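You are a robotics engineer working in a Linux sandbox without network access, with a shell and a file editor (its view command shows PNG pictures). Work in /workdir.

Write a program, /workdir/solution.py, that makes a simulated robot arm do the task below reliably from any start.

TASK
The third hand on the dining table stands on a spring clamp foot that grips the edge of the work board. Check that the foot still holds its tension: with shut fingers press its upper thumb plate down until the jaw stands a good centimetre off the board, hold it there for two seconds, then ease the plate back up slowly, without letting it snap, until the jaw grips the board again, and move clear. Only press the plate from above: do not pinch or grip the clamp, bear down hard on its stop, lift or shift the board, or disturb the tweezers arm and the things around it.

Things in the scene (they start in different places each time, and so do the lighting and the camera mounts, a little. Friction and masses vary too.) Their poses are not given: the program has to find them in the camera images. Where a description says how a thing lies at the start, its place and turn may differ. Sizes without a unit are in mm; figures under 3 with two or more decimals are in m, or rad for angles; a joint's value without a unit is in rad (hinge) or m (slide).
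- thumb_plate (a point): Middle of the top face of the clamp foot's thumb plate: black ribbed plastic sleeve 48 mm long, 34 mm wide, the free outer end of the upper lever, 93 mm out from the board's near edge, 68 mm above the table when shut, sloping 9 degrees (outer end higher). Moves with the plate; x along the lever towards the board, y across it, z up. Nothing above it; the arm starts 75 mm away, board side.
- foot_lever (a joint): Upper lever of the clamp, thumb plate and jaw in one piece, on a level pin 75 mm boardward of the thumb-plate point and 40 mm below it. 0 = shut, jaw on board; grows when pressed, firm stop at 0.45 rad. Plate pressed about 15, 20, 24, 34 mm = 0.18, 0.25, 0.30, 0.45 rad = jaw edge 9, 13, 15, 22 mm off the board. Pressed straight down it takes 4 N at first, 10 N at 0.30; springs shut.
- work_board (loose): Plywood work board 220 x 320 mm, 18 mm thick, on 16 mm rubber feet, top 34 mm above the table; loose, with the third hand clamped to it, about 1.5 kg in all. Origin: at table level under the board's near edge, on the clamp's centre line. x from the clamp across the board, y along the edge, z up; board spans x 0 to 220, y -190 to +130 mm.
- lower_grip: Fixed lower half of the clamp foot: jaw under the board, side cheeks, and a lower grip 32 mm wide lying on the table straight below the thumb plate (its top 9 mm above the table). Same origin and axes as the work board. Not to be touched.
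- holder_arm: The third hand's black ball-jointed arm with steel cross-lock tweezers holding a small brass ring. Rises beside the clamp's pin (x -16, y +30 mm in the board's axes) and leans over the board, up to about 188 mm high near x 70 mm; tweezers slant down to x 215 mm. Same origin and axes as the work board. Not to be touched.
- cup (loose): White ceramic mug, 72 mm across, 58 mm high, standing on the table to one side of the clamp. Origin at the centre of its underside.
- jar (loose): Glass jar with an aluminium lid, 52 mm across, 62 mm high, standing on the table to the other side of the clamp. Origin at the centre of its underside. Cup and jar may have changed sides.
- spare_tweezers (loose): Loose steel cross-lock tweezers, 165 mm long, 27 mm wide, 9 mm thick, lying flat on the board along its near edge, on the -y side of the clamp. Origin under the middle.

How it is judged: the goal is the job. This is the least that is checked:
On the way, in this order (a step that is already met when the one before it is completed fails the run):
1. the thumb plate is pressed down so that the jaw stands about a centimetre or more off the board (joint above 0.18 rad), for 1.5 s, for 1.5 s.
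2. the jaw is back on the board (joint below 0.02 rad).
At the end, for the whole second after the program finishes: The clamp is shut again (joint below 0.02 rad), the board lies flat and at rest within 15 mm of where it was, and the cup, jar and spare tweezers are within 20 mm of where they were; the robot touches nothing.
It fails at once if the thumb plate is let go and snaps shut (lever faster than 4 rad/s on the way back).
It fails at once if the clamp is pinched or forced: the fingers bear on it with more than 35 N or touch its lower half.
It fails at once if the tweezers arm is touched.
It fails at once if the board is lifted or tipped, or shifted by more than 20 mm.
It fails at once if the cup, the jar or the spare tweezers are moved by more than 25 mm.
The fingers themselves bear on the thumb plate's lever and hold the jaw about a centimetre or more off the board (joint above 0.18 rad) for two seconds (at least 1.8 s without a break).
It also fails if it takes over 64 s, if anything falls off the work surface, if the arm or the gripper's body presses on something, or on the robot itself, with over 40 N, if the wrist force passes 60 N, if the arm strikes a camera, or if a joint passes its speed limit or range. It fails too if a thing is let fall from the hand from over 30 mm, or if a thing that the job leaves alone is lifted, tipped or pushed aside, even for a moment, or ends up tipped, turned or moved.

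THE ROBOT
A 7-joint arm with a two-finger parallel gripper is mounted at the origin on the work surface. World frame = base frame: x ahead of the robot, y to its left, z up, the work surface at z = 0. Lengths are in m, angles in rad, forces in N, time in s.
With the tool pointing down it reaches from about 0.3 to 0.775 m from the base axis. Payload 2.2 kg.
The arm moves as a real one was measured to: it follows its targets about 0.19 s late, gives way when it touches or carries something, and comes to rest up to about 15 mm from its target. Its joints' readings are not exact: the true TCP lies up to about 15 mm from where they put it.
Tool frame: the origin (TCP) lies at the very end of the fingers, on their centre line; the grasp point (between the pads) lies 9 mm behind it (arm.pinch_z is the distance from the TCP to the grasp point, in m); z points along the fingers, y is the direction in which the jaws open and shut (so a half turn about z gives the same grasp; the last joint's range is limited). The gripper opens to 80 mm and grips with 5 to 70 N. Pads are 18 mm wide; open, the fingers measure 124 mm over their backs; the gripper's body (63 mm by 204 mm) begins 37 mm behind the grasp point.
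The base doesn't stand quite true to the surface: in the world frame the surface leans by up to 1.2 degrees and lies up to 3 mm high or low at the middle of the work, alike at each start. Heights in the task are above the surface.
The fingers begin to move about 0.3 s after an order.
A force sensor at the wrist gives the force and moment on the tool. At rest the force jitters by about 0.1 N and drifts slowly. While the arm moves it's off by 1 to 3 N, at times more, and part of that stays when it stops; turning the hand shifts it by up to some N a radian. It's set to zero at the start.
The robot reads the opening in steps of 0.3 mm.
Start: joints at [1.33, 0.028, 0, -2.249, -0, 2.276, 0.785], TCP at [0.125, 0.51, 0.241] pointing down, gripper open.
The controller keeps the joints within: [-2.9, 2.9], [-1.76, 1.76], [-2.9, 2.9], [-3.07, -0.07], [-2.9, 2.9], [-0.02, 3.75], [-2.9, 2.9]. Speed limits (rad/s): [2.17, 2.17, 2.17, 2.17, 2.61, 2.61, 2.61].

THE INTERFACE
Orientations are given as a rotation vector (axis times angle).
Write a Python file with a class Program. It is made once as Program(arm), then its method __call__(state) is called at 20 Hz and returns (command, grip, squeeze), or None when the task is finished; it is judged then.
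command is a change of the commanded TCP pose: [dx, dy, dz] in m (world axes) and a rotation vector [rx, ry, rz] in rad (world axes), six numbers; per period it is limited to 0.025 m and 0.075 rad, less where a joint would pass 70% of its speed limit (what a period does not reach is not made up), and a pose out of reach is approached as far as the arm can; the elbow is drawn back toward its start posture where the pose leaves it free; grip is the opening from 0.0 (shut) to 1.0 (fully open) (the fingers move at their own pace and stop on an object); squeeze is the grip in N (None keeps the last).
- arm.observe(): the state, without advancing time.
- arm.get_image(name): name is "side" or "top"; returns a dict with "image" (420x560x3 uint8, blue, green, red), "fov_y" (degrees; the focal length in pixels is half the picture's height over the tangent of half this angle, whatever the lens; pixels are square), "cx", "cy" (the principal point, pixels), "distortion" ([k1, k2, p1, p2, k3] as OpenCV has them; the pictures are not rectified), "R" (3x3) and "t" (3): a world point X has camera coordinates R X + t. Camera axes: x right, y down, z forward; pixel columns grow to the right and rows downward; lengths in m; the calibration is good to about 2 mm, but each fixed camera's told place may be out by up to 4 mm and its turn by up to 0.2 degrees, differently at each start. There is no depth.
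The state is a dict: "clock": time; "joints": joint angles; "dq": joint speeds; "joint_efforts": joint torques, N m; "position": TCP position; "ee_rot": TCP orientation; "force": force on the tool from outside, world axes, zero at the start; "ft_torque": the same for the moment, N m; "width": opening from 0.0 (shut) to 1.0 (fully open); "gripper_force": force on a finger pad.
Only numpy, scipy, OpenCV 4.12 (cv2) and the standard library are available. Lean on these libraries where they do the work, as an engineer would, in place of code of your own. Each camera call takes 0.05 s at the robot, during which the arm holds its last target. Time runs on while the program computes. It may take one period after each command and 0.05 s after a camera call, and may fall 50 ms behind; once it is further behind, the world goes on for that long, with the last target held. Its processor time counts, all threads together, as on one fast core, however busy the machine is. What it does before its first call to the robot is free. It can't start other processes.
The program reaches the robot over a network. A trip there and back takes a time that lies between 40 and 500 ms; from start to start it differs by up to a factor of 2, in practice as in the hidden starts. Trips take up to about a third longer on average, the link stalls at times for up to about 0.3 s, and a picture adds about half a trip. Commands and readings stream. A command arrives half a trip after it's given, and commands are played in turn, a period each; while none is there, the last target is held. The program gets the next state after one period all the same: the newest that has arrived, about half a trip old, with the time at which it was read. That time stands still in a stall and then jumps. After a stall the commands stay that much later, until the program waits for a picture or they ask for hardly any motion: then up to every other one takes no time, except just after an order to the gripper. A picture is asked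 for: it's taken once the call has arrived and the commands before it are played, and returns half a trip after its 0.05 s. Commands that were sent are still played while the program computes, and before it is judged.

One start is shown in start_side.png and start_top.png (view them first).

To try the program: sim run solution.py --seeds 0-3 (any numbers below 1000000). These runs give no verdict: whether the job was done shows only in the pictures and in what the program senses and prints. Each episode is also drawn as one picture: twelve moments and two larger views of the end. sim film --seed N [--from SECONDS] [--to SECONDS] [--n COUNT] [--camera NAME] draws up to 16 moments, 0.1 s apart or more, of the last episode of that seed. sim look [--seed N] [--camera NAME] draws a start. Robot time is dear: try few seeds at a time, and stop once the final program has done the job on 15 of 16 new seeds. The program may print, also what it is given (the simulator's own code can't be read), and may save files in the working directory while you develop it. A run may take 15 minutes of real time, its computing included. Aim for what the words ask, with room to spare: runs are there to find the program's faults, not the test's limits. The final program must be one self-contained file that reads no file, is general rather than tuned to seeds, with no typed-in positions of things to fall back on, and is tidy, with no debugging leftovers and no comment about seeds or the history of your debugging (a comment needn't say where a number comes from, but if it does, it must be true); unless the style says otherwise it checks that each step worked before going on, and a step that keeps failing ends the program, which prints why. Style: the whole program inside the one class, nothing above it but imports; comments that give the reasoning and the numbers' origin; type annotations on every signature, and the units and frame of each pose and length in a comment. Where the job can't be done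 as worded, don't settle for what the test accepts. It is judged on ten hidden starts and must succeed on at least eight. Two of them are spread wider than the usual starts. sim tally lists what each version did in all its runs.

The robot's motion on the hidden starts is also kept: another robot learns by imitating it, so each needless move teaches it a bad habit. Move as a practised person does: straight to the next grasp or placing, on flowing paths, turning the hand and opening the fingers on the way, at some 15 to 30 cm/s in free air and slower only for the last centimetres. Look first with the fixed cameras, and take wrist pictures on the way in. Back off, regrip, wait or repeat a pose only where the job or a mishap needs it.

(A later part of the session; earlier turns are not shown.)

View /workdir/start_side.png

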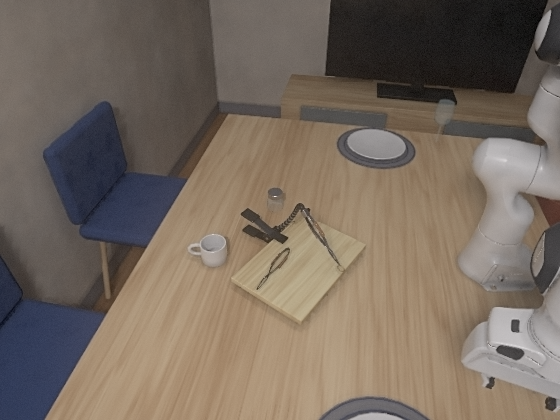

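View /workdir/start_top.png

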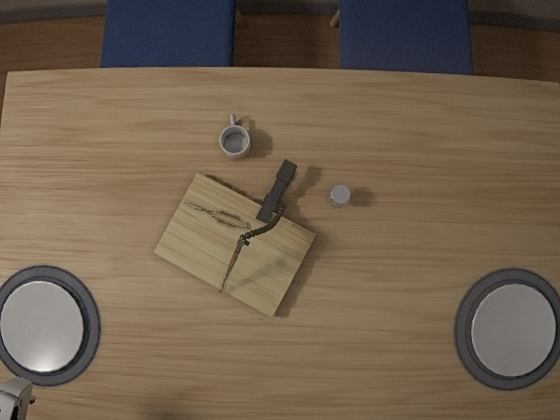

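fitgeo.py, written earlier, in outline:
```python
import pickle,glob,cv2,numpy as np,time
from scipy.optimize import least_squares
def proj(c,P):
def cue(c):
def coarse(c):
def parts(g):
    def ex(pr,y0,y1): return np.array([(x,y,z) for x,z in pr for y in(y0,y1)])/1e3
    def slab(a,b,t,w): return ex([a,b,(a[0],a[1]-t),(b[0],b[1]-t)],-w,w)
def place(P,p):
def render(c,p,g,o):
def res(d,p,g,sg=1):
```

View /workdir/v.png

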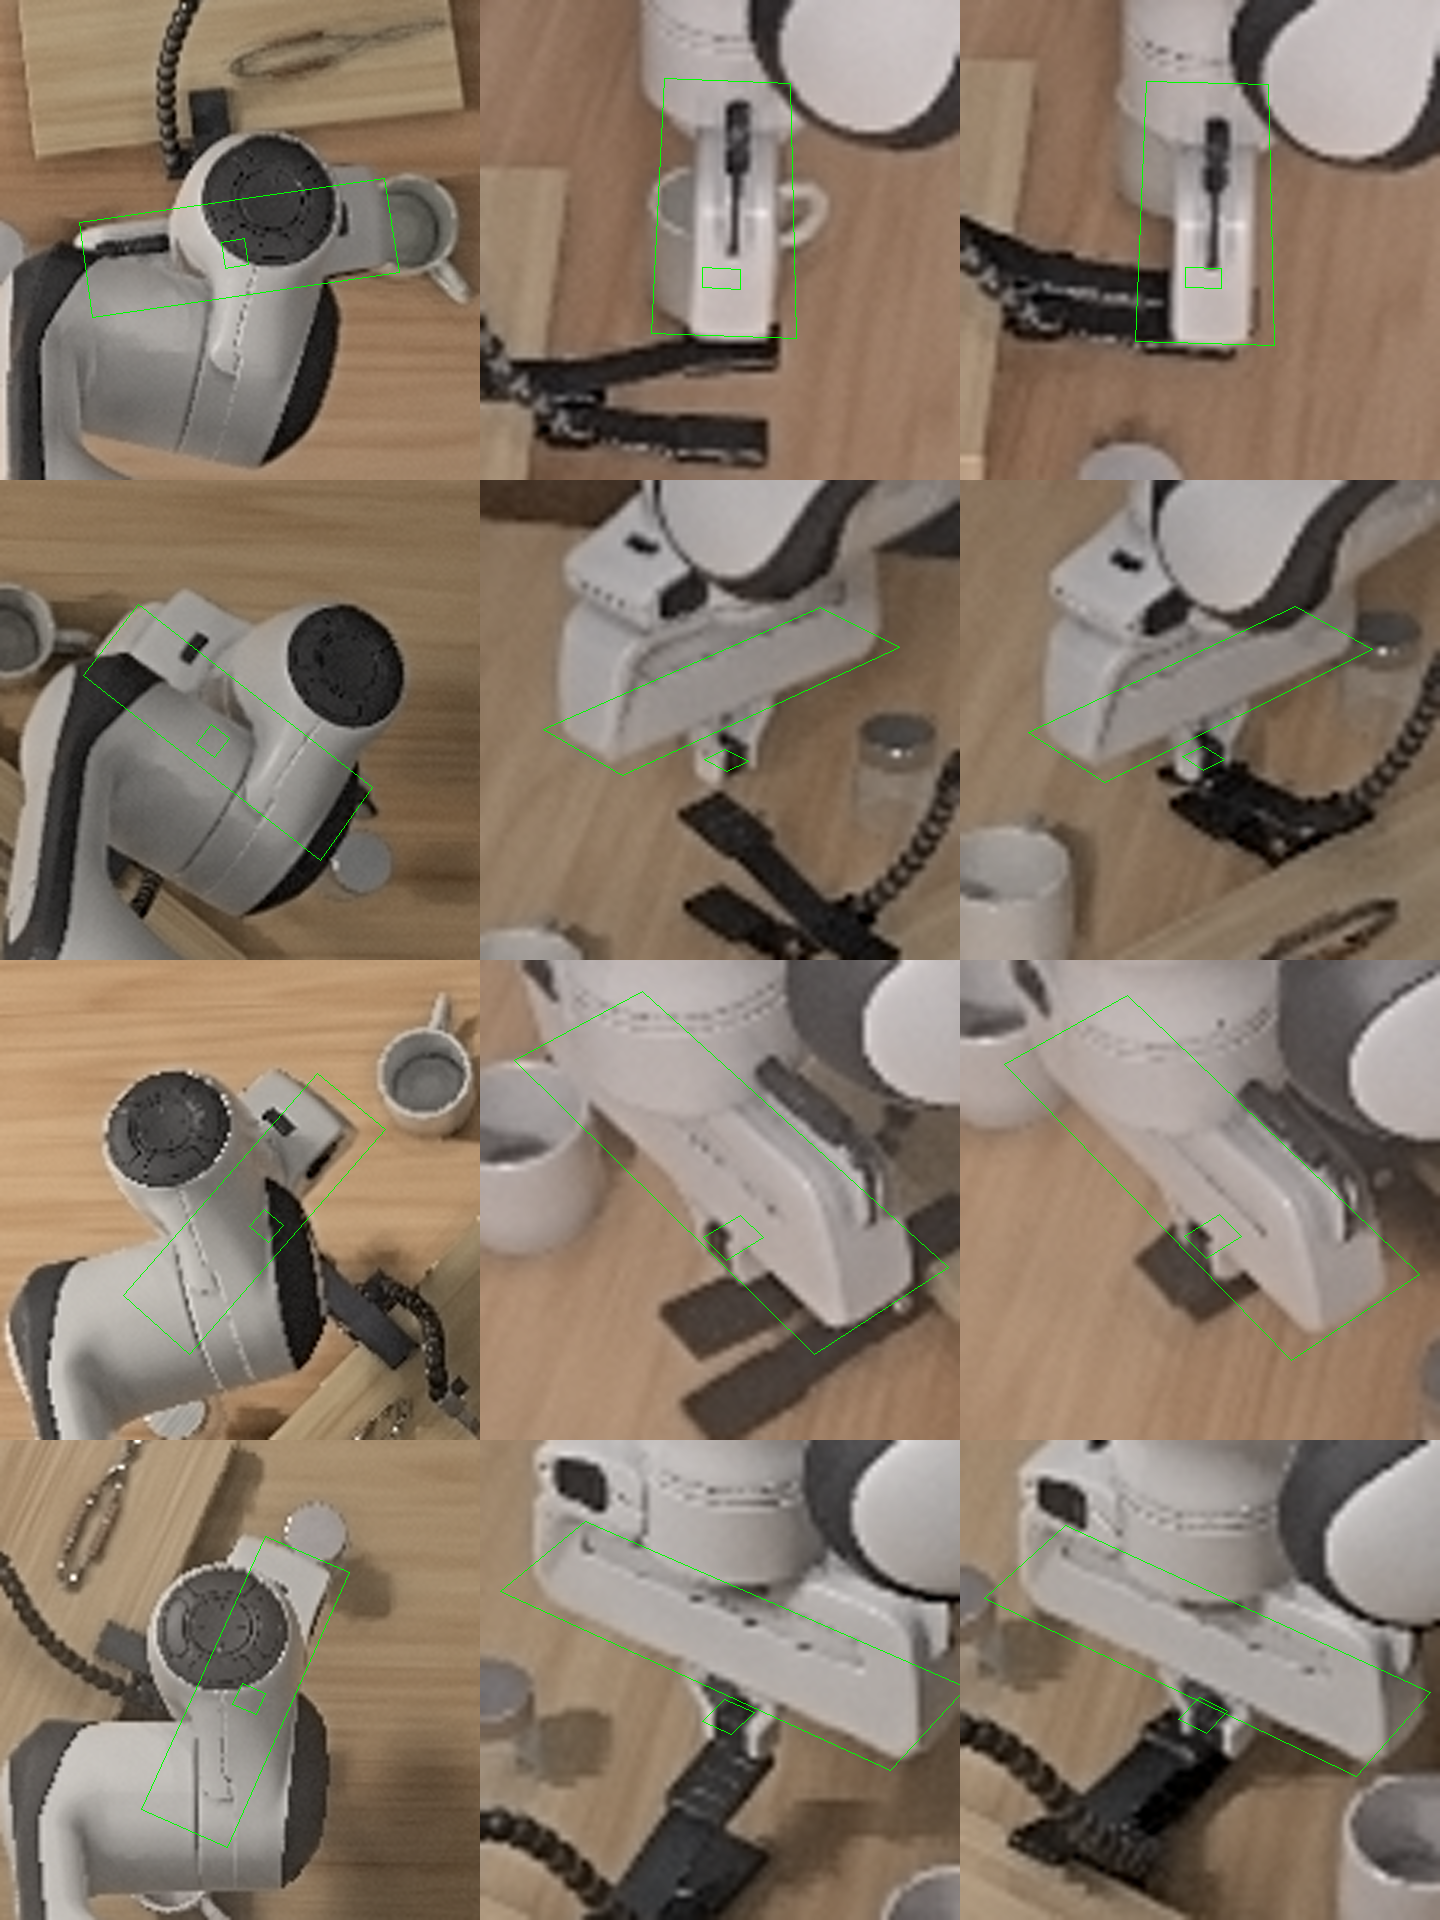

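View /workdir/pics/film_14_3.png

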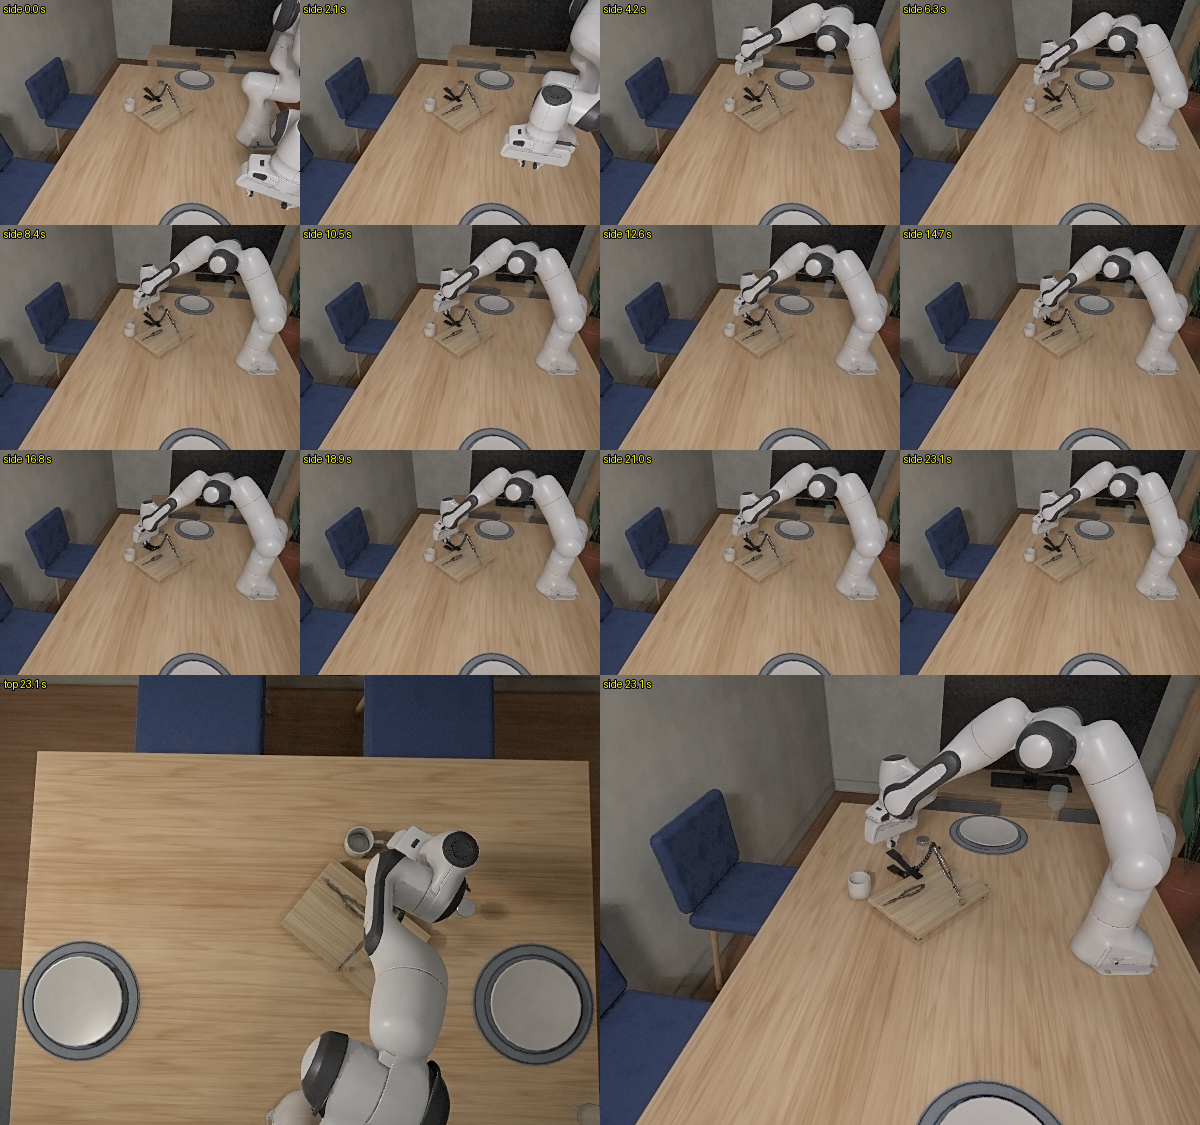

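```bash
cd /workdir; python3 - <<'E'
import pickle,glob,numpy as np
from scipy.spatial.transform import Rotation as Ro
for f in sorted(glob.glob('runs/*a.pkl')):
    d=pickle.load(open(f,'rb'));L=d['log'];p=d['p'];b=np.array([np.cos(p[3]),np.sin(p[3]),0])
    print(f)
    for i,l in enumerate(L):
        if l['ph'] in('down','hold','up') and l['position'][2]<.082 and i%5==0:
            print(l['ph'],'%.2f cmd %.1f z %.1f Fz %.1f Fb %.1f  along %.1f'%(l['clock'],l['cmd'][2]*1e3,l['position'][2]*1e3,l['force'][2],l['force']@b,(l['position']-p[:3])@b*1e3)) if '000' in f or '011' in f else 0
    l=[l for l in L if l['ph']=='hold'][-1];print(Ro.from_rotvec(l['ee_rot']).as_matrix()[:,2],l['joints'].round(2),l['cmd'][2]-l['position'][2],l['width'])
    print(np.diff([l['clock'] for l in L]).round(2)[:80])
E
cat > fit2.py <<'E'
from fitgeo import *
G={'ts': 4.5, 'x1': -11.9, 'z1': 42.5, 'x2': 30.7, 'z2': 39.3, 'w': 14.2, 'zs': 57.7, 'th': 3.2, 'lx': -119.0, 'lx1': -76.0, 'lz': 22.6, 'cx0': -33.4, 'cx1': -13.3, 'cw': 18.9, 'cz': 42.1, 'bx0': -31.9, 'bx1': -4.5, 'by': 37.7, 'bz0': 20, 'bz1': 35.3, 'a0x': -18.0, 'a0y': 29.8, 'a0z': 35.5, 'a1x': 22.0, 'a1y': 31.2, 'a1z': 93.0, 'a2x': 49.4, 'a2y': 22.7, 'a2z': 159.6, 'a3x': 89.4, 'a3y': -10.4, 'a3z': 188.0, 'ar': 5.8}
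for k in G:
    if 'x' in k: G[k]+=3
D=[]
def r1(c,p,g,sg=1): return cv2.GaussianBlur(render(c,np.r_[p[:2],0,p[2]],g,c['o'])-c['roi'],(0,0),sg).ravel()
for f in sorted(glob.glob('data/*.pkl')):
    d=pickle.load(open(f,'rb'))
    for n in('top','side'):cue(d[n])
    v,x,y,a=coarse(d['top'])
    for n in('top','side'):
        c=d[n];c['o']=np.int32(proj(c,[x,y,.06])[0][0])-W; c['roi']=c['m'][c['o'][1]:,c['o'][0]:][:2*W,:2*W]
    p=min([gn(lambda p:res(d,p,G,2),np.array([x+.042*np.cos(b),y+.042*np.sin(b),0,b]),H) for b in(a,a+np.pi)],key=lambda r:r[1])[0]
    for n in('top','side'): d[n]['p']=p[[0,1,3]];D.append(d[n])
K=list(G);g=G
for it in range(20):
    for c in D:c['p'],_=gn(lambda p:r1(c,p,g),c['p'],H[[0,1,3]],2)
    x,e=gn(lambda x:np.concatenate([r1(c,c['p'],dict(zip(K,x))) for c in D]+[(x-list(G.values()))*.15]),np.array(list(g.values()),float),np.ones(len(K)),1);g=dict(zip(K,x))
print(e,{k:round(float(v),1) for k,v in g.items()})
for a,b in zip(D[::2],D[1::2]):print(a['p'].round(3),((b['p']-a['p'])*1e3).round(1))
E
python3 fit2.py
```

```bash
cd /workdir; for s in $(seq 24 83); do p=$(sim look --seed $s --camera top | sed 's/picture: //'); mv $p looks/top_$s.png; done; sim tally
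```

```text
runs/s000a.pkl
down 9.91 cmd 68.3 z 81.8 Fz 0.1 Fb 0.7  along -95.9
down 10.16 cmd 63.3 z 77.0 Fz 0.0 Fb 1.0  along -96.3
down 10.37 cmd 58.3 z 73.5 Fz 4.1 Fb -1.2  along -96.6
down 10.66 cmd 53.3 z 73.1 Fz 5.1 Fb -1.3  along -96.7
down 10.93 cmd 48.3 z 69.1 Fz 5.7 Fb -3.4  along -98.3
down 11.15 cmd 43.3 z 64.8 Fz 6.2 Fb -4.4  along -99.3
down 11.42 cmd 38.3 z 60.4 Fz 7.5 Fb -6.1  along -100.8
down 11.68 cmd 33.3 z 56.1 Fz 8.6 Fb -7.1  along -102.1
down 11.92 cmd 28.3 z 51.4 Fz 8.8 Fb -6.9  along -103.2
down 12.15 cmd 23.3 z 46.8 Fz 8.7 Fb -7.3  along -104.2
hold 12.42 cmd 20.3 z 41.6 Fz 8.7 Fb -7.9  along -104.9
hold 12.67 cmd 20.3 z 37.5 Fz 15.0 Fb -10.6  along -105.2
hold 12.88 cmd 20.3 z 37.5 Fz 14.6 Fb -9.3  along -105.2
hold 13.17 cmd 20.3 z 37.5 Fz 14.8 Fb -9.4  along -105.2
hold 13.41 cmd 20.3 z 37.5 Fz 14.7 Fb -9.5  along -105.2
hold 13.65 cmd 20.3 z 37.5 Fz 14.8 Fb -9.4  along -105.2
hold 13.92 cmd 20.3 z 37.5 Fz 14.9 Fb -9.6  along -105.2
hold 14.18 cmd 20.3 z 37.4 Fz 14.9 Fb -9.5  along -105.2
up 15.24 cmd 22.3 z 37.4 Fz 15.1 Fb -9.3  along -105.2
up 15.49 cmd 27.3 z 37.4 Fz 14.9 Fb -9.5  along -105.2
up 15.74 cmd 32.3 z 37.5 Fz 14.1 Fb -9.6  along -105.2
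up 16.02 cmd 37.3 z 37.7 Fz 11.4 Fb -9.9  along -105.1
up 16.26 cmd 42.3 z 38.0 Fz 9.0 Fb -9.1  along -104.9
up 16.52 cmd 47.3 z 40.5 Fz 9.0 Fb -8.7  along -103.6
up 16.76 cmd 52.3 z 45.2 Fz 8.7 Fb -8.8  along -101.1
up 16.98 cmd 57.3 z 49.3 Fz 8.8 Fb -8.7  along -99.2
up 17.27 cmd 62.3 z 55.1 Fz 8.4 Fb -7.6  along -97.6
up 17.47 cmd 67.3 z 59.3 Fz 7.7 Fb -6.5  along -96.3
up 17.75 cmd 72.3 z 64.2 Fz 6.0 Fb -4.4  along -94.3
up 18.01 cmd 77.3 z 68.5 Fz 5.3 Fb -2.2  along -92.6
up 18.27 cmd 82.3 z 73.1 Fz 3.7 Fb -0.4  along -90.5
up 18.52 cmd 87.3 z 74.1 Fz 0.1 Fb 0.8  along -90.2
up 18.72 cmd 92.3 z 75.2 Fz -0.2 Fb 0.8  along -89.7
up 19.01 cmd 97.3 z 80.9 Fz -0.4 Fb 0.7  along -89.1
[-0.0283747   0.00619187 -0.99957818] [-0.12  0.48 -0.03 -2.24  0.03  2.69  0.48] -0.01715508872365168 0.006285714285714286
[0.89 0.05 0.05 0.02 0.05 0.03 0.05 0.11 0.04 0.05 0.05 0.05 0.03 0.05
 0.03 0.05 0.07 0.04 0.03 0.05 0.09 0.01 0.05 0.04 0.05 0.08 0.05 0.06
 0.06 0.05 0.01 0.04 0.08 0.05 0.07 0.04 0.04 0.05 0.07 0.02 0.03 0.05
 0.09 0.02 0.05 0.07 0.05 0.06 0.05 0.05 0.03 0.02 0.05 0.11 0.01 0.05
 0.08 0.04 0.01 0.05 0.1  0.07 0.05 0.   0.05 0.09 0.05 0.05 0.03 0.04
 0.06 0.05 0.06 0.05 0.07 0.04 0.03 0.05 0.06 0.04]
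runs/s003a.pkl
[ 0.01527108 -0.00322476 -0.99987819] [-0.4   0.79 -0.02 -1.65  0.03  2.45 -2.15] -0.024202763771758604 0.006285714285714286
[0.97 0.05 0.06 0.05 0.02 0.03 0.05 0.08 0.05 0.07 0.05 0.05 0.05 0.05
 0.05 0.04 0.05 0.05 0.06 0.05 0.04 0.05 0.04 0.03 0.05 0.08 0.05 0.05
 0.05 0.05 0.05 0.05 0.02 0.05 0.08 0.05 0.04 0.05 0.05 0.06 0.05 0.03
 0.05 0.04 0.05 0.05 0.07 0.05 0.02 0.04 0.05 0.04 0.05 0.1  0.05 0.03
 0.05 0.07 0.05 0.07 0.05 0.05 0.03 0.05 0.07 0.05 0.04 0.05 0.05 0.03
 0.05 0.06 0.05 0.05 0.03 0.05 0.1  0.05 0.05 0.05]
runs/s011a.pkl
down 10.95 cmd 65.1 z 80.6 Fz 0.3 Fb 0.3  along -93.6
down 11.23 cmd 60.1 z 75.2 Fz 0.2 Fb 0.3  along -93.6
down 11.47 cmd 55.1 z 74.1 Fz 3.0 Fb 1.2  along -93.8
down 11.73 cmd 50.1 z 72.2 Fz 3.9 Fb 0.4  along -94.6
down 11.94 cmd 45.1 z 69.4 Fz 4.6 Fb -0.3  along -95.9
down 12.22 cmd 40.1 z 65.3 Fz 5.6 Fb -0.2  along -97.6
down 12.47 cmd 35.1 z 62.0 Fz 5.9 Fb -1.0  along -98.8
down 12.71 cmd 30.1 z 58.8 Fz 6.2 Fb -1.3  along -99.9
down 12.97 cmd 25.1 z 55.1 Fz 7.2 Fb -1.9  along -101.0
down 13.17 cmd 20.1 z 52.2 Fz 7.9 Fb -2.0  along -101.8
hold 13.48 cmd 20.1 z 47.3 Fz 8.0 Fb -2.0  along -102.9
hold 13.73 cmd 20.1 z 43.6 Fz 8.7 Fb -2.3  along -103.5
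hold 13.97 cmd 20.1 z 41.4 Fz 8.6 Fb -2.2  along -103.8
hold 14.23 cmd 20.1 z 41.3 Fz 8.6 Fb -2.0  along -103.8
hold 14.48 cmd 20.1 z 41.3 Fz 8.6 Fb -1.9  along -103.8
hold 14.70 cmd 20.1 z 41.3 Fz 8.7 Fb -2.1  along -103.8
hold 14.97 cmd 20.1 z 41.3 Fz 8.6 Fb -2.1  along -103.8
hold 15.11 cmd 20.1 z 41.3 Fz 8.7 Fb -2.0  along -103.8
up 16.51 cmd 25.1 z 41.3 Fz 8.9 Fb -1.6  along -103.8
up 16.68 cmd 30.1 z 41.3 Fz 8.5 Fb -2.1  along -103.8
up 17.01 cmd 35.1 z 41.5 Fz 8.5 Fb -0.6  along -103.9
up 17.26 cmd 40.1 z 41.8 Fz 8.3 Fb 0.8  along -104.0
up 17.52 cmd 45.1 z 42.8 Fz 7.6 Fb 3.7  along -104.3
up 17.77 cmd 50.1 z 45.9 Fz 7.3 Fb 3.4  along -104.6
up 17.99 cmd 55.1 z 49.5 Fz 6.6 Fb 3.6  along -104.6
up 18.27 cmd 60.1 z 53.5 Fz 5.6 Fb 3.4  along -104.4
up 18.47 cmd 65.1 z 56.3 Fz 5.2 Fb 3.6  along -104.1
up 18.73 cmd 70.1 z 59.8 Fz 4.7 Fb 3.1  along -103.9
up 19.00 cmd 75.1 z 63.8 Fz 3.7 Fb 3.3  along -104.0
up 19.27 cmd 80.1 z 67.0 Fz 3.0 Fb 3.0  along -103.4
up 19.52 cmd 85.1 z 71.3 Fz 2.6 Fb 3.1  along -103.3
up 19.75 cmd 90.1 z 75.2 Fz 2.0 Fb 2.9  along -103.4
up 20.01 cmd 95.1 z 78.1 Fz 0.0 Fb 0.2  along -104.2
[ 0.00480099  0.01067823 -0.99993146] [ 0.33  0.86 -0.02 -1.52  0.03  2.38  0.22] -0.0212448407508002 0.006285714285714286
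[1.08 0.05 0.04 0.05 0.05 0.02 0.05 0.05 0.07 0.05 0.06 0.05 0.07 0.05
 0.05 0.05 0.04 0.02 0.05 0.04 0.   0.05 0.05 0.12 0.06 0.05 0.03 0.02
 0.05 0.05 0.1  0.06 0.05 0.06 0.05 0.05 0.05 0.05 0.   0.01 0.05 0.05
 0.13 0.03 0.05 0.08 0.05 0.03 0.01 0.05 0.05 0.11 0.02 0.01 0.05 0.02
 0.   0.   0.26 0.06 0.05 0.05 0.05 0.05 0.03 0.05 0.04 0.   0.04 0.05
 0.12 0.05 0.05 0.06 0.05 0.04 0.05 0.05 0.02 0.05]
runs/s015a.pkl
[-0.01649826 -0.00406277 -0.99985564] [ 0.12  0.57 -0.03 -2.07  0.03  2.62 -0.31] -0.024612006846130907 0.006285714285714286
[1.03 0.07 0.05 0.04 0.05 0.05 0.05 0.05 0.02 0.05 0.05 0.08 0.06 0.05
 0.05 0.05 0.05 0.03 0.05 0.07 0.05 0.05 0.05 0.05 0.02 0.05 0.08 0.05
 0.04 0.05 0.05 0.02 0.05 0.05 0.08 0.05 0.01 0.05 0.05 0.1  0.02 0.03
 0.05 0.07 0.05 0.02 0.05 0.05 0.02 0.02 0.08 0.11 0.06 0.05 0.02 0.02
 0.05 0.09 0.05 0.02 0.04 0.05 0.07 0.05 0.05 0.05 0.08 0.05 0.06 0.05
 0.03 0.02 0.05 0.05 0.1  0.03 0.05 0.05 0.03 0.05]
4113.837530782592 {'ts': 3.3, 'x1': -10.5, 'z1': 43.9, 'x2': 34.2, 'z2': 40.2, 'w': 14.2, 'zs': 60.2, 'th': 3.3, 'lx': -115.3, 'lx1': -73.1, 'lz': 19.8, 'cx0': -30.6, 'cx1': -10.7, 'cw': 18.1, 'cz': 42.8, 'bx0': -29.5, 'bx1': -0.1, 'by': 38.6, 'bz0': 30.7, 'bz1': 34.5, 'a0x': -12.1, 'a0y': 30.4, 'a0z': 36.2, 'a1x': 32.3, 'a1y': 31.8, 'a1z': 105.1, 'a2x': 60.4, 'a2y': 17.6, 'a2z': 171.4, 'a3x': 95.8, 'a3y': -9.4, 'a3z': 187.4, 'ar': 5.9}
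[ 0.629 -0.065  0.112] [-6.8  7.5 53.1]
[0.56  0.261 5.668] [ 5.  -2.8  5.1]
[ 0.548 -0.217  2.485] [-1.4 -0.   9.2]
[ 0.567 -0.111  1.432] [ 0.4  2.4 14.1]
[0.506 0.161 6.024] [-1.7 -0.9  9.2]
[0.604 0.143 3.974] [ 6.9  0.3 -1.7]
[0.573 0.113 2.442] [ 3.3 -1.9 21.3]
[0.621 0.147 1.152] [-0.8  3.7 29.4]
```

```text
version 1, probe.py: 2 runs, on seeds 0-1; peak wrist force 0 N, highest fall 0 mm, largest shift of a thing to be left alone 0 mm
version 2, probe.py: 8 runs, on seeds 0-1,3,6,8,11-12,15; peak wrist force 0 N, highest fall 0 mm, largest shift of a thing to be left alone 0 mm
version 3, explore.py: 4 runs, on seeds 0,3,11,15; peak wrist force 18 N, highest fall 0 mm, largest shift of a thing to be left alone 5 mm
The program as it stands hasn't run.
```

```bash
cd /workdir; cat > solution.py <<'E'
from collections import deque
from typing import Any, Generator, Iterator, Optional

import cv2
import numpy as np
from scipy.interpolate import BPoly
from scipy.optimize import approx_fprime, least_squares
from scipy.spatial.distance import cdist
from scipy.spatial.transform import Rotation


class Program:
    """Press the clamp's thumb plate with shut fingers, hold it, ease it back and move clear.

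    The fixed cameras give the clamp's place and heading; touch gives the plate's height.
    Units are m, rad, N and s unless a comment says mm or px. "World" is the robot's base frame.
    "Board" is the task's frame: x from the clamp across the board, y along its edge, z up.
    A "pose" is the board frame in the world: [x, y, z (m), heading about z (rad)].
    Each step is a generator that yields one command per period.
    """

    class StepFailed(Exception):
        """A step's check was not met; the message says how."""

    PERIOD = 0.05  # s, the 20 Hz of the interface
    UP = np.array([0.0, 0.0, 1.0])  # world and board

    # --- The clamp, in the board frame ---
    PLATE = np.array([-0.093, 0.0, 0.068])  # m, thumb-plate point of the shut clamp (task text)
    # Slabs in mm: top edge from (x0, z0) to (x1, z1), thickness, y0, y1. The sleeve's top face
    # and the lower grip's width and height are the task's; the rest was fitted to camera pictures.
    SLABS = (
        (-117, 72, -69, 64, 4, -17, 17),  # thumb plate's sleeve
        (-70, 60, -10, 44, 3, -14, 14),  # upper shank
        (-10, 44, 34, 40, 4, -14, 14),  # jaw
        (-116, 9, -73, 9, 8, -16, 16),  # lower grip
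        (-73, 7, -5, 20, 3, -14, 14),  # lower shank
        (-31, 42, -11, 42, 32, -18, 18),  # cheeks round the pin
        (-29, 35, -1, 35, 5, 13, 39),  # socket of the tweezers arm
    )
    # m: centre line and radius of the ball-jointed arm, fitted likewise, and the tweezers' tip
    # (x from the task text, y and z a rough reading of the pictures).
    HOLDER = np.array([[-12, 30, 36], [32, 32, 105], [60, 18, 171], [90, -5, 186]]) / 1000
    HOLDER_RADIUS = 0.006
    TWEEZERS_TIP = np.array([0.215, -0.010, 0.080])
    BAR_MIDDLE = np.array([-0.042, 0.0, 0.050])  # m, middle of the lever, sleeve to jaw edge
    BAR_SIZE = (0.150, 0.030)  # m, the lever's length and mean width seen from above

    # --- Seeing ---
    WINDOW = 112  # px, side of the square that holds the clamp and most of its arm
    OVERSAMPLE = 4  # the model is drawn this much finer, so that it moves smoothly
    MIN_COVER = 0.6  # share of the model's outline that must look like clamp

    # --- Free motion ---
    CRUISE = 0.28  # m/s, inside the 15 to 30 cm/s asked for
    ACCELERATION = 0.5  # m/s^2
    HOVER = 0.025  # m above the plate where slow motion starts: 15 mm TCP error plus the table's
    CLEARANCE = 0.045  # m to the tweezers arm: 15 mm TCP error, 15 mm tracking, 15 mm to spare
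    RETREAT = 0.10  # m straight up; the tweezers arm leans the other way
    # The hand as balls about the TCP, m: offset along the jaws' axis, height, radius.
    HAND = np.array([[0, 0.015, 0.02], [0, 0.16, 0.06]]
                    + [[along, 0.08, 0.04] for along in (-0.08, -0.04, 0, 0.04, 0.08)])
    SQUEEZE = 15.0  # N, just keeps the empty fingers together

    # --- Pressing ---
    DEPTH = 0.023  # m: jaw 14 mm up, about midway between the least (15 mm) and the stop (34 mm)
    MIN_DEPTH = 0.018  # m: jaw 11 mm up; any less does not count as held
    HOLD_TIME = 2.0  # s
    PRESS_SPEED = 0.030  # m/s
    EASE_SPEED = 0.025  # m/s: 0.3 rad/s at the lever, where 4 rad/s is a snap
    LAG = 0.7  # s from a command until its effect is read while pressing (measured)
    FOLLOW = 0.8  # share of a commanded step that the soft arm makes against the spring (measured)
    PRELOAD = 3.5  # N upward as the plate starts to move (measured)
    SPRING_RATE = 220.0  # N/m of depth after that (measured)
    MAX_FORCE = 20.0  # N: twice the spring's force, well under the 35 N allowed
    # The plate swings 8.5 mm outward on its pin for some 35 mm of commanded travel downward.
    SLANT = 0.25

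    def __init__(self, arm: Any) -> None:
        self.arm = arm
        self.state: dict = {}
        self.target = np.zeros(3)  # m, world: the commanded TCP position
        self.target_yaw = 0.0  # rad, world: the commanded heading of the tool's x axis
        self.steps = self.job()

    def __call__(self, state: dict) -> Optional[tuple[np.ndarray, float, float]]:
        self.state = state
        command = next(self.steps, None)
        # The fingers are ordered shut from the first command on, so they close on the way in.
        return None if command is None else (command, 0.0, self.SQUEEZE)

    # ------------------------------------------------------------------ the job

    def job(self) -> Iterator[np.ndarray]:
        """Look, fly in, press, hold, ease up, leave. A failed press is tried once more."""
        self.target = np.array(self.state["position"])
        tool_x = Rotation.from_rotvec(self.state["ee_rot"]).apply([1, 0, 0])
        self.target_yaw = float(np.arctan2(tool_x[1], tool_x[0]))

        for last_try in (False, True):
            try:
                pose = self.find_clamp()
                path, yaws = self.plan_flight(pose)
            except self.StepFailed as failure:
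                print(f"Stopped: {failure}")
                return
            yield from self.follow(path, yaws, self.PRESS_SPEED)
            try:
                yield from self.test_clamp(pose)
            except self.StepFailed as failure:
                print(f"{'Stopped' if last_try else 'Trying again'}: {failure}")
                if not last_try:
                    # The arm hides the clamp, so a fresh look needs the way back to the start.
                    yield from self.follow(np.vstack([self.target, path[::-1]]),
                                           np.r_[self.target_yaw, yaws[::-1]], 0.0)
                    continue
            yield from self.move_clear()
            return

    def test_clamp(self, pose: np.ndarray) -> Iterator[np.ndarray]:
        """Press, hold and release. Whatever goes wrong, the plate is eased up before leaving."""
        plate = self.to_world(self.PLATE, pose)  # m, world
        self.plate = plate
        self.boardward = np.array([np.cos(pose[3]), np.sin(pose[3]), 0.0])  # world
        self.touch_z: Optional[float] = None  # m, world: TCP reading as it meets the shut plate
        self.force_zero = np.array(self.state["force"])  # N, world: the reading in free air
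        try:
            yield from self.press()
            depth, force = yield from self.hold()
        except self.StepFailed:
            yield from self.ease_up()
            raise
        gap = yield from self.ease_up()
        # The spring pushes on the fingers right up to where they met the plate only if it shuts.
        # 4 mm allows for a fingertip that has crept along the sloping plate.
        if gap > 0.004:
            raise self.StepFailed(f"the plate stopped pushing {gap * 1000:.1f} mm short of shut")
        print(f"The foot holds its tension: {force:.1f} N with the plate {depth * 1000:.1f} mm "
              f"down for {self.HOLD_TIME:.0f} s; it came back to within {abs(gap) * 1000:.1f} mm.")

    # ------------------------------------------------------------------ seeing

    def find_clamp(self) -> np.ndarray:
        """The pose whose model outline best fits both cameras' pictures."""
        for _ in range(3):
            views = [self.take_view(name) for name in ("top", "side")]
            middle, direction = self.find_bar(views[0])
            for view in views:
                centre = self.project(view, middle)[0].round()  # px
                view["corner"] = centre - (self.WINDOW - 1) / 2
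                view["window"] = cv2.getRectSubPix(view["clamp"], (self.WINDOW,) * 2, centre)
            # A bar has two ends; the tweezers arm and the lower grip tell them apart.
            fits = []
            for heading in (direction, direction + np.pi):
                origin = middle - self.to_world(self.BAR_MIDDLE, np.array([0, 0, 0, heading]))
                fits.append(self.fit_pose(views, np.r_[origin, heading]))
            pose = fits[int(fits[1][1] < fits[0][1])][0]
            cover = min(np.average(view["window"], weights=self.draw(view, pose) + 1e-9)
                        for view in views)
            if cover > self.MIN_COVER and abs(pose[2]) < 0.02:
                # The fitted height mostly soaks up the cameras' errors; the table is nearer z = 0.
                return pose * [1, 1, 0, 1]
        raise self.StepFailed(f"no clamp found in three looks (the last fit covered {cover:.0%})")

    def take_view(self, name: str) -> dict:
        """A picture with two maps, 0 to 1: "grey" (no wood colour) and "clamp" (and dark too)."""
        view = dict(self.arm.get_image(name))
        # Judged against the wood round about, so that the lighting does not matter.
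        blue, _, red = cv2.split(view["image"].astype(np.float32))
        wood_blue, _, wood_red = cv2.split(cv2.medianBlur(view["image"], 61).astype(np.float32))
        colour = (red - blue) / np.maximum(wood_red - wood_blue, 20)
        brightness = red / np.maximum(wood_red, 20)
        view["grey"] = np.clip((0.75 - colour) / 0.45, 0, 1)
        # Colour is blurred but tells shadows from the clamp; brightness gives the sharp edge.
        # The steel may glint, so what has no colour at all counts however bright it is.
        dark = np.clip((0.85 - brightness) / 0.3, 0, 1) * np.clip((0.9 - colour) / 0.3, 0, 1)
        view["clamp"] = np.maximum(dark, np.clip((0.35 - colour) / 0.15, 0, 1))
        return view

    def find_bar(self, view: dict) -> tuple[np.ndarray, float]:
        """Middle (m, world) and direction (rad, world, either way) of the most lever-like bar."""
        cell, side = 0.004, 51  # m per cell of the plan view; cells across the template
        x, y = np.meshgrid(np.arange(0.1, 0.95, cell), np.arange(-0.6, 0.6, cell))  # the reach
        grid = np.dstack([x, y, np.full_like(x, self.BAR_MIDDLE[2])])
        pixels = self.project(view, grid).reshape(*x.shape, 2).astype(np.float32)
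        plan = cv2.remap(view["grey"], pixels, None, cv2.INTER_LINEAR)
        matches = []
        for degrees in range(0, 180, 6):
            box = cv2.boxPoints(((side // 2,) * 2, np.divide(self.BAR_SIZE, cell), degrees))
            bar = cv2.fillConvexPoly(np.zeros((side, side), np.float32), np.int32(box * 16), 1,
                                     shift=4)
            # Bar minus its surround, so that broad grey things (mug, plates, chairs) score little.
            template = cv2.GaussianBlur(bar, (0, 0), 1) - cv2.GaussianBlur(bar, (0, 0), 5)
            _, score, _, place = cv2.minMaxLoc(cv2.matchTemplate(plan, template, cv2.TM_CCORR))
            matches.append((score, place, degrees))
        _, (column, row), degrees = max(matches)
        return grid[row + side // 2, column + side // 2], float(np.radians(degrees))

    def fit_pose(self, views: list[dict], guess: np.ndarray) -> tuple[np.ndarray, float]:
        """Refine a pose; also returns the misfit that is left."""
        step = np.array([0.0015, 0.0015, 0.0015, 0.02])  # m and rad: each about half a pixel

        def misfit(pose: np.ndarray) -> np.ndarray:
            # The blur lets an outline that is a few pixels off still be drawn in.
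            return np.concatenate([
                cv2.GaussianBlur(self.draw(view, pose) - view["window"], (0, 0), 1.5).ravel()
                for view in views]).astype(float)

        def slopes(pose: np.ndarray) -> np.ndarray:
            return approx_fprime(pose, misfit, step)

        fit = least_squares(misfit, guess, slopes, x_scale=step, ftol=1e-3, max_nfev=12)
        return fit.x, fit.cost

    def draw(self, view: dict, pose: np.ndarray) -> np.ndarray:
        """The model's silhouette, 0 to 1, in the view's window."""
        solids = [[(x, y, z - drop) for x, z in ((x0, z0), (x1, z1))
                   for y in (y0, y1) for drop in (0, thickness)]
                  for x0, z0, x1, z1, thickness, y0, y1 in self.SLABS]
        corners = self.to_world(np.array(solids) / 1000, pose)
        holder = self.to_world(self.HOLDER, pose)
        # The camera's own x axis gives the arm's thickness as that camera sees it.
        rim = holder[1] + self.HOLDER_RADIUS * view["R"][0]
        pixels = self.project(view, np.vstack([corners.reshape(-1, 3), holder, rim]))
        fine = (pixels - view["corner"] + 0.5) * self.OVERSAMPLE - 0.5
        slabs, line, rim = np.split(np.int32(fine * 16), [8 * len(solids), -1])  # 1/16 px
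        canvas = np.zeros((self.WINDOW * self.OVERSAMPLE,) * 2, np.uint8)
        for slab in slabs.reshape(-1, 8, 2):
            cv2.fillConvexPoly(canvas, cv2.convexHull(slab), 255, shift=4)
        width = max(1, round(2 * np.linalg.norm(rim - line[1]) / 16))
        cv2.polylines(canvas, [line], False, 255, width, shift=4)
        small = cv2.resize(canvas, (self.WINDOW,) * 2, interpolation=cv2.INTER_AREA)
        return small.astype(np.float32) / 255

    @staticmethod
    def project(view: dict, points: np.ndarray) -> np.ndarray:
        """Points (m, world) to rows of (column, row) in px."""
        focal = view["image"].shape[0] / 2 / np.tan(np.radians(view["fov_y"]) / 2)
        matrix = np.array([[focal, 0, view["cx"]], [0, focal, view["cy"]], [0, 0, 1]])
        return cv2.projectPoints(points.reshape(-1, 3), cv2.Rodrigues(view["R"])[0], view["t"],
                                 matrix, view["distortion"])[0].reshape(-1, 2)

    @staticmethod
    def to_world(points: np.ndarray, pose: np.ndarray) -> np.ndarray:
        """Points (m) from the board frame to the world."""
        return points @ Rotation.from_rotvec([0, 0, pose[3]]).as_matrix().T + pose[:3]

    # ------------------------------------------------------------------ free motion

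    def plan_flight(self, pose: np.ndarray) -> tuple[np.ndarray, np.ndarray]:
        """One curve from here down onto the plate: TCP points (m) and yaws (rad), world."""
        start, end = self.target, self.to_world(self.PLATE, pose) + self.HOVER * self.UP
        # The 204 mm hand goes across the lever, which keeps it furthest from the tweezers arm.
        # Of the two such yaws take the nearer, counting half the base's swing as turn already
        # made: that leaves the last joint within 2.4 rad of its middle.
        swing = np.arctan2(end[1], end[0]) - np.arctan2(start[1], start[0])
        turn = (pose[3] - self.target_yaw - swing / 2 + np.pi / 2) % np.pi - np.pi / 2 + swing / 2
        progress = np.linspace(0, 1, 200)
        turned = np.clip(progress / 0.6, 0, 1)  # done before the hand comes down
        yaws = self.target_yaw + turn * turned ** 2 * (3 - 2 * turned)
        jaw_axes = np.c_[-np.sin(yaws), np.cos(yaws), np.zeros_like(yaws)]

        nodes = self.to_world(np.vstack([self.HOLDER, self.TWEEZERS_TIP]), pose)
        holder = np.linspace(nodes[:-1], nodes[1:], 10).reshape(-1, 3)
        # Bow outward where the straight line would pass nearer the base than the arm reaches.
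        halfway = (start[:2] + end[:2]) / 2
        halfway *= max(1.0, 0.43 / np.linalg.norm(halfway))
        for height in start[2] + np.arange(0, 0.2, 0.02):  # m, world: the lowest clear arc wins
            controls = np.array([start, [*halfway, height], [*end[:2], height], end])
            path = BPoly(controls[:, None], [0, 1])(progress)
            gap = min(cdist(path + along * jaw_axes + rise * self.UP, holder).min() - radius
                      for along, rise, radius in self.HAND)
            if gap - self.HOLDER_RADIUS > self.CLEARANCE:
                return path, yaws
        raise self.StepFailed("there is no clear way past the tweezers arm")

    def follow(self, path: np.ndarray, yaws: np.ndarray, end_speed: float,
               speed: float = 0.0) -> Iterator[np.ndarray]:
        """Run along TCP points (m) and yaws (rad), world, from speed to end_speed (m/s)."""
        lengths = np.r_[0, np.cumsum(np.linalg.norm(np.diff(path, axis=0), axis=1))]
        done = 0.0
        while done < lengths[-1]:
            braking = np.sqrt(end_speed ** 2 + 2 * self.ACCELERATION * (lengths[-1] - done))
            braking -= self.ACCELERATION * self.PERIOD
            speed = min(self.CRUISE, speed + self.ACCELERATION * self.PERIOD,
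                        max(braking, end_speed, 0.01))
            done += speed * self.PERIOD
            *point, yaw = (np.interp(done, lengths, values) for values in (*path.T, yaws))
            yield self.step(np.array(point) - self.target, yaw - self.target_yaw)

    def move_clear(self) -> Iterator[np.ndarray]:
        """Straight up, carrying on from the easing motion."""
        path = np.array([self.target, self.target + self.RETREAT * self.UP])
        yield from self.follow(path, np.full(2, self.target_yaw), 0.0, self.EASE_SPEED)

    def step(self, move: np.ndarray, turn: float = 0.0) -> np.ndarray:
        """The command for a move (m, world) and a turn about z (rad); keeps the target's tally."""
        self.target = self.target + move
        self.target_yaw += turn
        return np.r_[move, 0.0, 0.0, turn]

    # ------------------------------------------------------------------ touching

    def press(self) -> Iterator[np.ndarray]:
        """Come down on the plate and carry straight on to DEPTH below where it was met."""
        heights, forces = [], []
        # Commanded travel (m per period) that the readings do not show yet.
        under_way = deque([self.PRESS_SPEED * self.PERIOD], maxlen=round(self.LAG / self.PERIOD))
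        deadline = self.state["clock"] + 8.0
        while self.state["clock"] < deadline:
            position = self.state["position"]
            if position[2] < self.plate[2] + 2.5 * self.HOVER:
                heights.append(position[2])
                forces.append(self.state["force"])
                self.find_touch(np.array(heights), np.array(forces))
            if self.state["width"] > 0.1:
                raise self.StepFailed("the fingers did not shut")
            self.check_force()
            # With nothing met, the search ends as deep as a press would, far above the lower grip.
            top = self.plate[2] if self.touch_z is None else self.touch_z
            left = position[2] - (top - self.DEPTH)
            if left < 0.002:
                if self.touch_z is None:
                    raise self.StepFailed("the fingers met no plate")
                return
            speed = np.clip(5 * (left - self.FOLLOW * sum(under_way)), 0.002, self.PRESS_SPEED)
            under_way.append(speed * self.PERIOD)
            move = self.plate_move(-speed)
            if self.touch_z is None and position[2] < self.plate[2] + 3 * self.HOVER:
                # Joint friction leaves the arm some mm beside its target: steer that out.
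                move[:2] += 1.2 * self.PERIOD * (self.plate - position)[:2]
            yield self.step(move)
        raise self.StepFailed("the plate would not go down")

    def find_touch(self, heights: np.ndarray, forces: np.ndarray) -> None:
        """Set touch_z and force_zero from the descent's TCP heights (m) and forces (N), world.

        Each height so far is tried as the start of the spring's step and ramp, and so is "not
        met yet". Unlike a threshold, this is not fooled by the sensor's offset or by a spike.
        """
        depths = np.r_[-np.inf, heights[1:]][:, None] - heights
        spring = (depths >= 0) * (self.PRELOAD + self.SPRING_RATE * np.maximum(depths, 0))
        best = int(np.argmin(np.var(forces[:, 2] - spring, axis=1)))
        self.touch_z = float(heights[best]) if best else None
        self.force_zero = np.median(forces[:best or None][-12:], axis=0)

    def hold(self) -> Generator[np.ndarray, None, tuple[float, float]]:
        """Keep the plate down for HOLD_TIME; returns its depth (m) and the spring's force (N)."""
        until = self.state["clock"] + self.HOLD_TIME  # the robot's clock, not the link's
        depths, pushes = [], []
        while self.state["clock"] < until:
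            self.check_force()
            depths.append(self.touch_z - self.state["position"][2])
            pushes.append(self.load()[2])
            if depths[-1] < self.MIN_DEPTH or pushes[-1] < self.PRELOAD:
                raise self.StepFailed(f"the plate was not held: {pushes[-1]:.1f} N at "
                                      f"{depths[-1] * 1000:.0f} mm down")
            yield self.step(np.zeros(3))
        return float(np.median(depths)), float(np.median(pushes))

    def ease_up(self) -> Generator[np.ndarray, None, float]:
        """Rise slowly off the plate; returns how far below touch_z (m) it last pushed."""
        top = self.plate[2] if self.touch_z is None else self.touch_z
        followed_to = self.state["position"][2]
        # The bound on the target ends the rise even if the readings have stopped.
        while self.state["position"][2] < top + 0.002 and self.target[2] < top + 0.05:
            if self.load()[2] > 1.0:
                followed_to = self.state["position"][2]
            yield self.step(self.plate_move(self.EASE_SPEED))
        return top - followed_to

    def plate_move(self, speed: float) -> np.ndarray:
        """One period's move (m, world) at an upward speed (m/s), going along with the plate.

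        The fingers stick to the ribbed sleeve, and some 8 N sideways slides the board. So they
        follow the plate's swing, and yield to the side force that the arm's give adds.
        """
        velocity = speed * self.UP
        if self.target[2] < self.plate[2]:
            velocity += self.SLANT * speed * self.boardward
        if self.touch_z is not None:
            # 2 mm/s per N is steady with the arm's 0.6 N/mm and the half second of delay.
            velocity[:2] += 0.002 * np.clip(self.load()[:2], -5, 5)
        return velocity * self.PERIOD

    def load(self) -> np.ndarray:
        """The plate's force on the fingers (N, world)."""
        return self.state["force"] - self.force_zero

    def check_force(self) -> None:
        force = np.linalg.norm(self.load())
        if force > self.MAX_FORCE:
            raise self.StepFailed(f"the fingers met something hard ({force:.0f} N)")
E
cat > vt.py <<'E'
import pickle,glob,time,numpy as np,cv2,sys
from solution import Program
class A:
    def __init__(s,d):s.d=d
    def get_image(s,n):return s.d[n]
class P(Program):
    def fit_pose(s,v,g):
        r=super().fit_pose(v,g);s.v=v;s.f.append(r);return r
for f in sorted(glob.glob('data/*.pkl')):
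    d=pickle.load(open(f,'rb'));p=P(A(d));p.f=[];t=time.process_time();pose=p.find_clamp();t=time.process_time()-t
    b=min(p.f,key=lambda r:r[1])[0]
    p.target=d['st']['position'];p.target_yaw=1.33;path,y=p.plan_flight(pose)
    print(f,b.round(4),[round(r[1]) for r in p.f],[round(float(np.average(v['window'],weights=p.draw(v,b))),2) for v in p.v],round(t,2),path[:,2].max().round(3))
# top only, nominal calibration
d=pickle.load(open('data/s000.pkl','rb'));o=[];cov=[];rat=[]
for s in range(84):
    c=dict(d['top'],image=cv2.imread(f'looks/top_{s}.png'));p=P(A(dict(top=c,side=c)));p.f=[]
    try:p.find_clamp()
    except Exception as e:print(s,e)
    b=min(p.f,key=lambda r:r[1])[0];v=p.v[0];cov.append(np.average(v['window'],weights=p.draw(v,b)));rat.append(max(r[1] for r in p.f)/min(r[1] for r in p.f))
    im=cv2.resize(cv2.getRectSubPix(v['image'],(112,112),v['corner']+55.5),(168,168))
    u=(p.project(v,p.to_world(p.PLATE,b))[0]-v['corner']+.5)*1.5;cv2.circle(im,np.int32(u),2,(0,255,0),-1);cv2.putText(im,str(s),(2,12),0,.4,(255,255,255));o.append(im)
print(np.sort(cov).round(2)[:10],np.sort(rat).round(2)[:10])
cv2.imwrite('v.png',np.vstack([np.hstack(o[i:i+12]) for i in range(0,84,12)]))
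E
OMP_NUM_THREADS=1 python3 vt.py
```

View /workdir/v.png

```text
data/s000.pkl [ 0.6277 -0.0647 -0.0041  0.1229] [207, 739] [0.9, 0.81] 0.11 0.242
data/s001.pkl [5.6240e-01 2.6030e-01 4.0000e-04 5.6699e+00] [1049, 573] [0.92, 0.9] 0.13 0.242
data/s003.pkl [ 5.4730e-01 -2.1650e-01  8.0000e-04  2.4829e+00] [422, 895] [0.93, 0.82] 0.12 0.242
data/s006.pkl [ 0.5676 -0.1108 -0.0027  1.4315] [212, 534] [0.9, 0.87] 0.14 0.242
data/s008.pkl [5.0520e-01 1.6040e-01 2.1000e-03 6.0232e+00] [909, 426] [0.91, 0.83] 0.12 0.242
data/s011.pkl [0.6075 0.1448 0.0043 3.9821] [838, 335] [0.91, 0.82] 0.14 0.242
data/s012.pkl [ 5.7430e-01  1.1220e-01 -4.0000e-04  2.4566e+00] [656, 1098] [0.93, 0.85] 0.12 0.263
data/s015.pkl [ 0.6227  0.1474 -0.0044  1.1676] [385, 862] [0.86, 0.9] 0.13 0.242
7 no clamp found in three looks (the last fit covered 94%)
10 no clamp found in three looks (the last fit covered 89%)
17 no clamp found in three looks (the last fit covered 89%)
23 no clamp found in three looks (the last fit covered 91%)
26 no clamp found in three looks (the last fit covered 90%)
28 no clamp found in three looks (the last fit covered 93%)
31 no clamp found in three looks (the last fit covered 91%)
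34 no clamp found in three looks (the last fit covered 88%)
36 no clamp found in three looks (the last fit covered 91%)
39 no clamp found in three looks (the last fit covered 92%)
50 no clamp found in three looks (the last fit covered 93%)
51 no clamp found in three looks (the last fit covered 89%)
54 no clamp found in three looks (the last fit covered 76%)
56 no clamp found in three looks (the last fit covered 86%)
58 no clamp found in three looks (the last fit covered 90%)
61 no clamp found in three looks (the last fit covered 94%)
71 no clamp found in three looks (the last fit covered 74%)
[0.74 0.76 0.79 0.84 0.85 0.86 0.86 0.86 0.87 0.87] [1.65 1.68 1.71 1.72 1.76 1.77 1.83 1.87 1.87 1.89]
```

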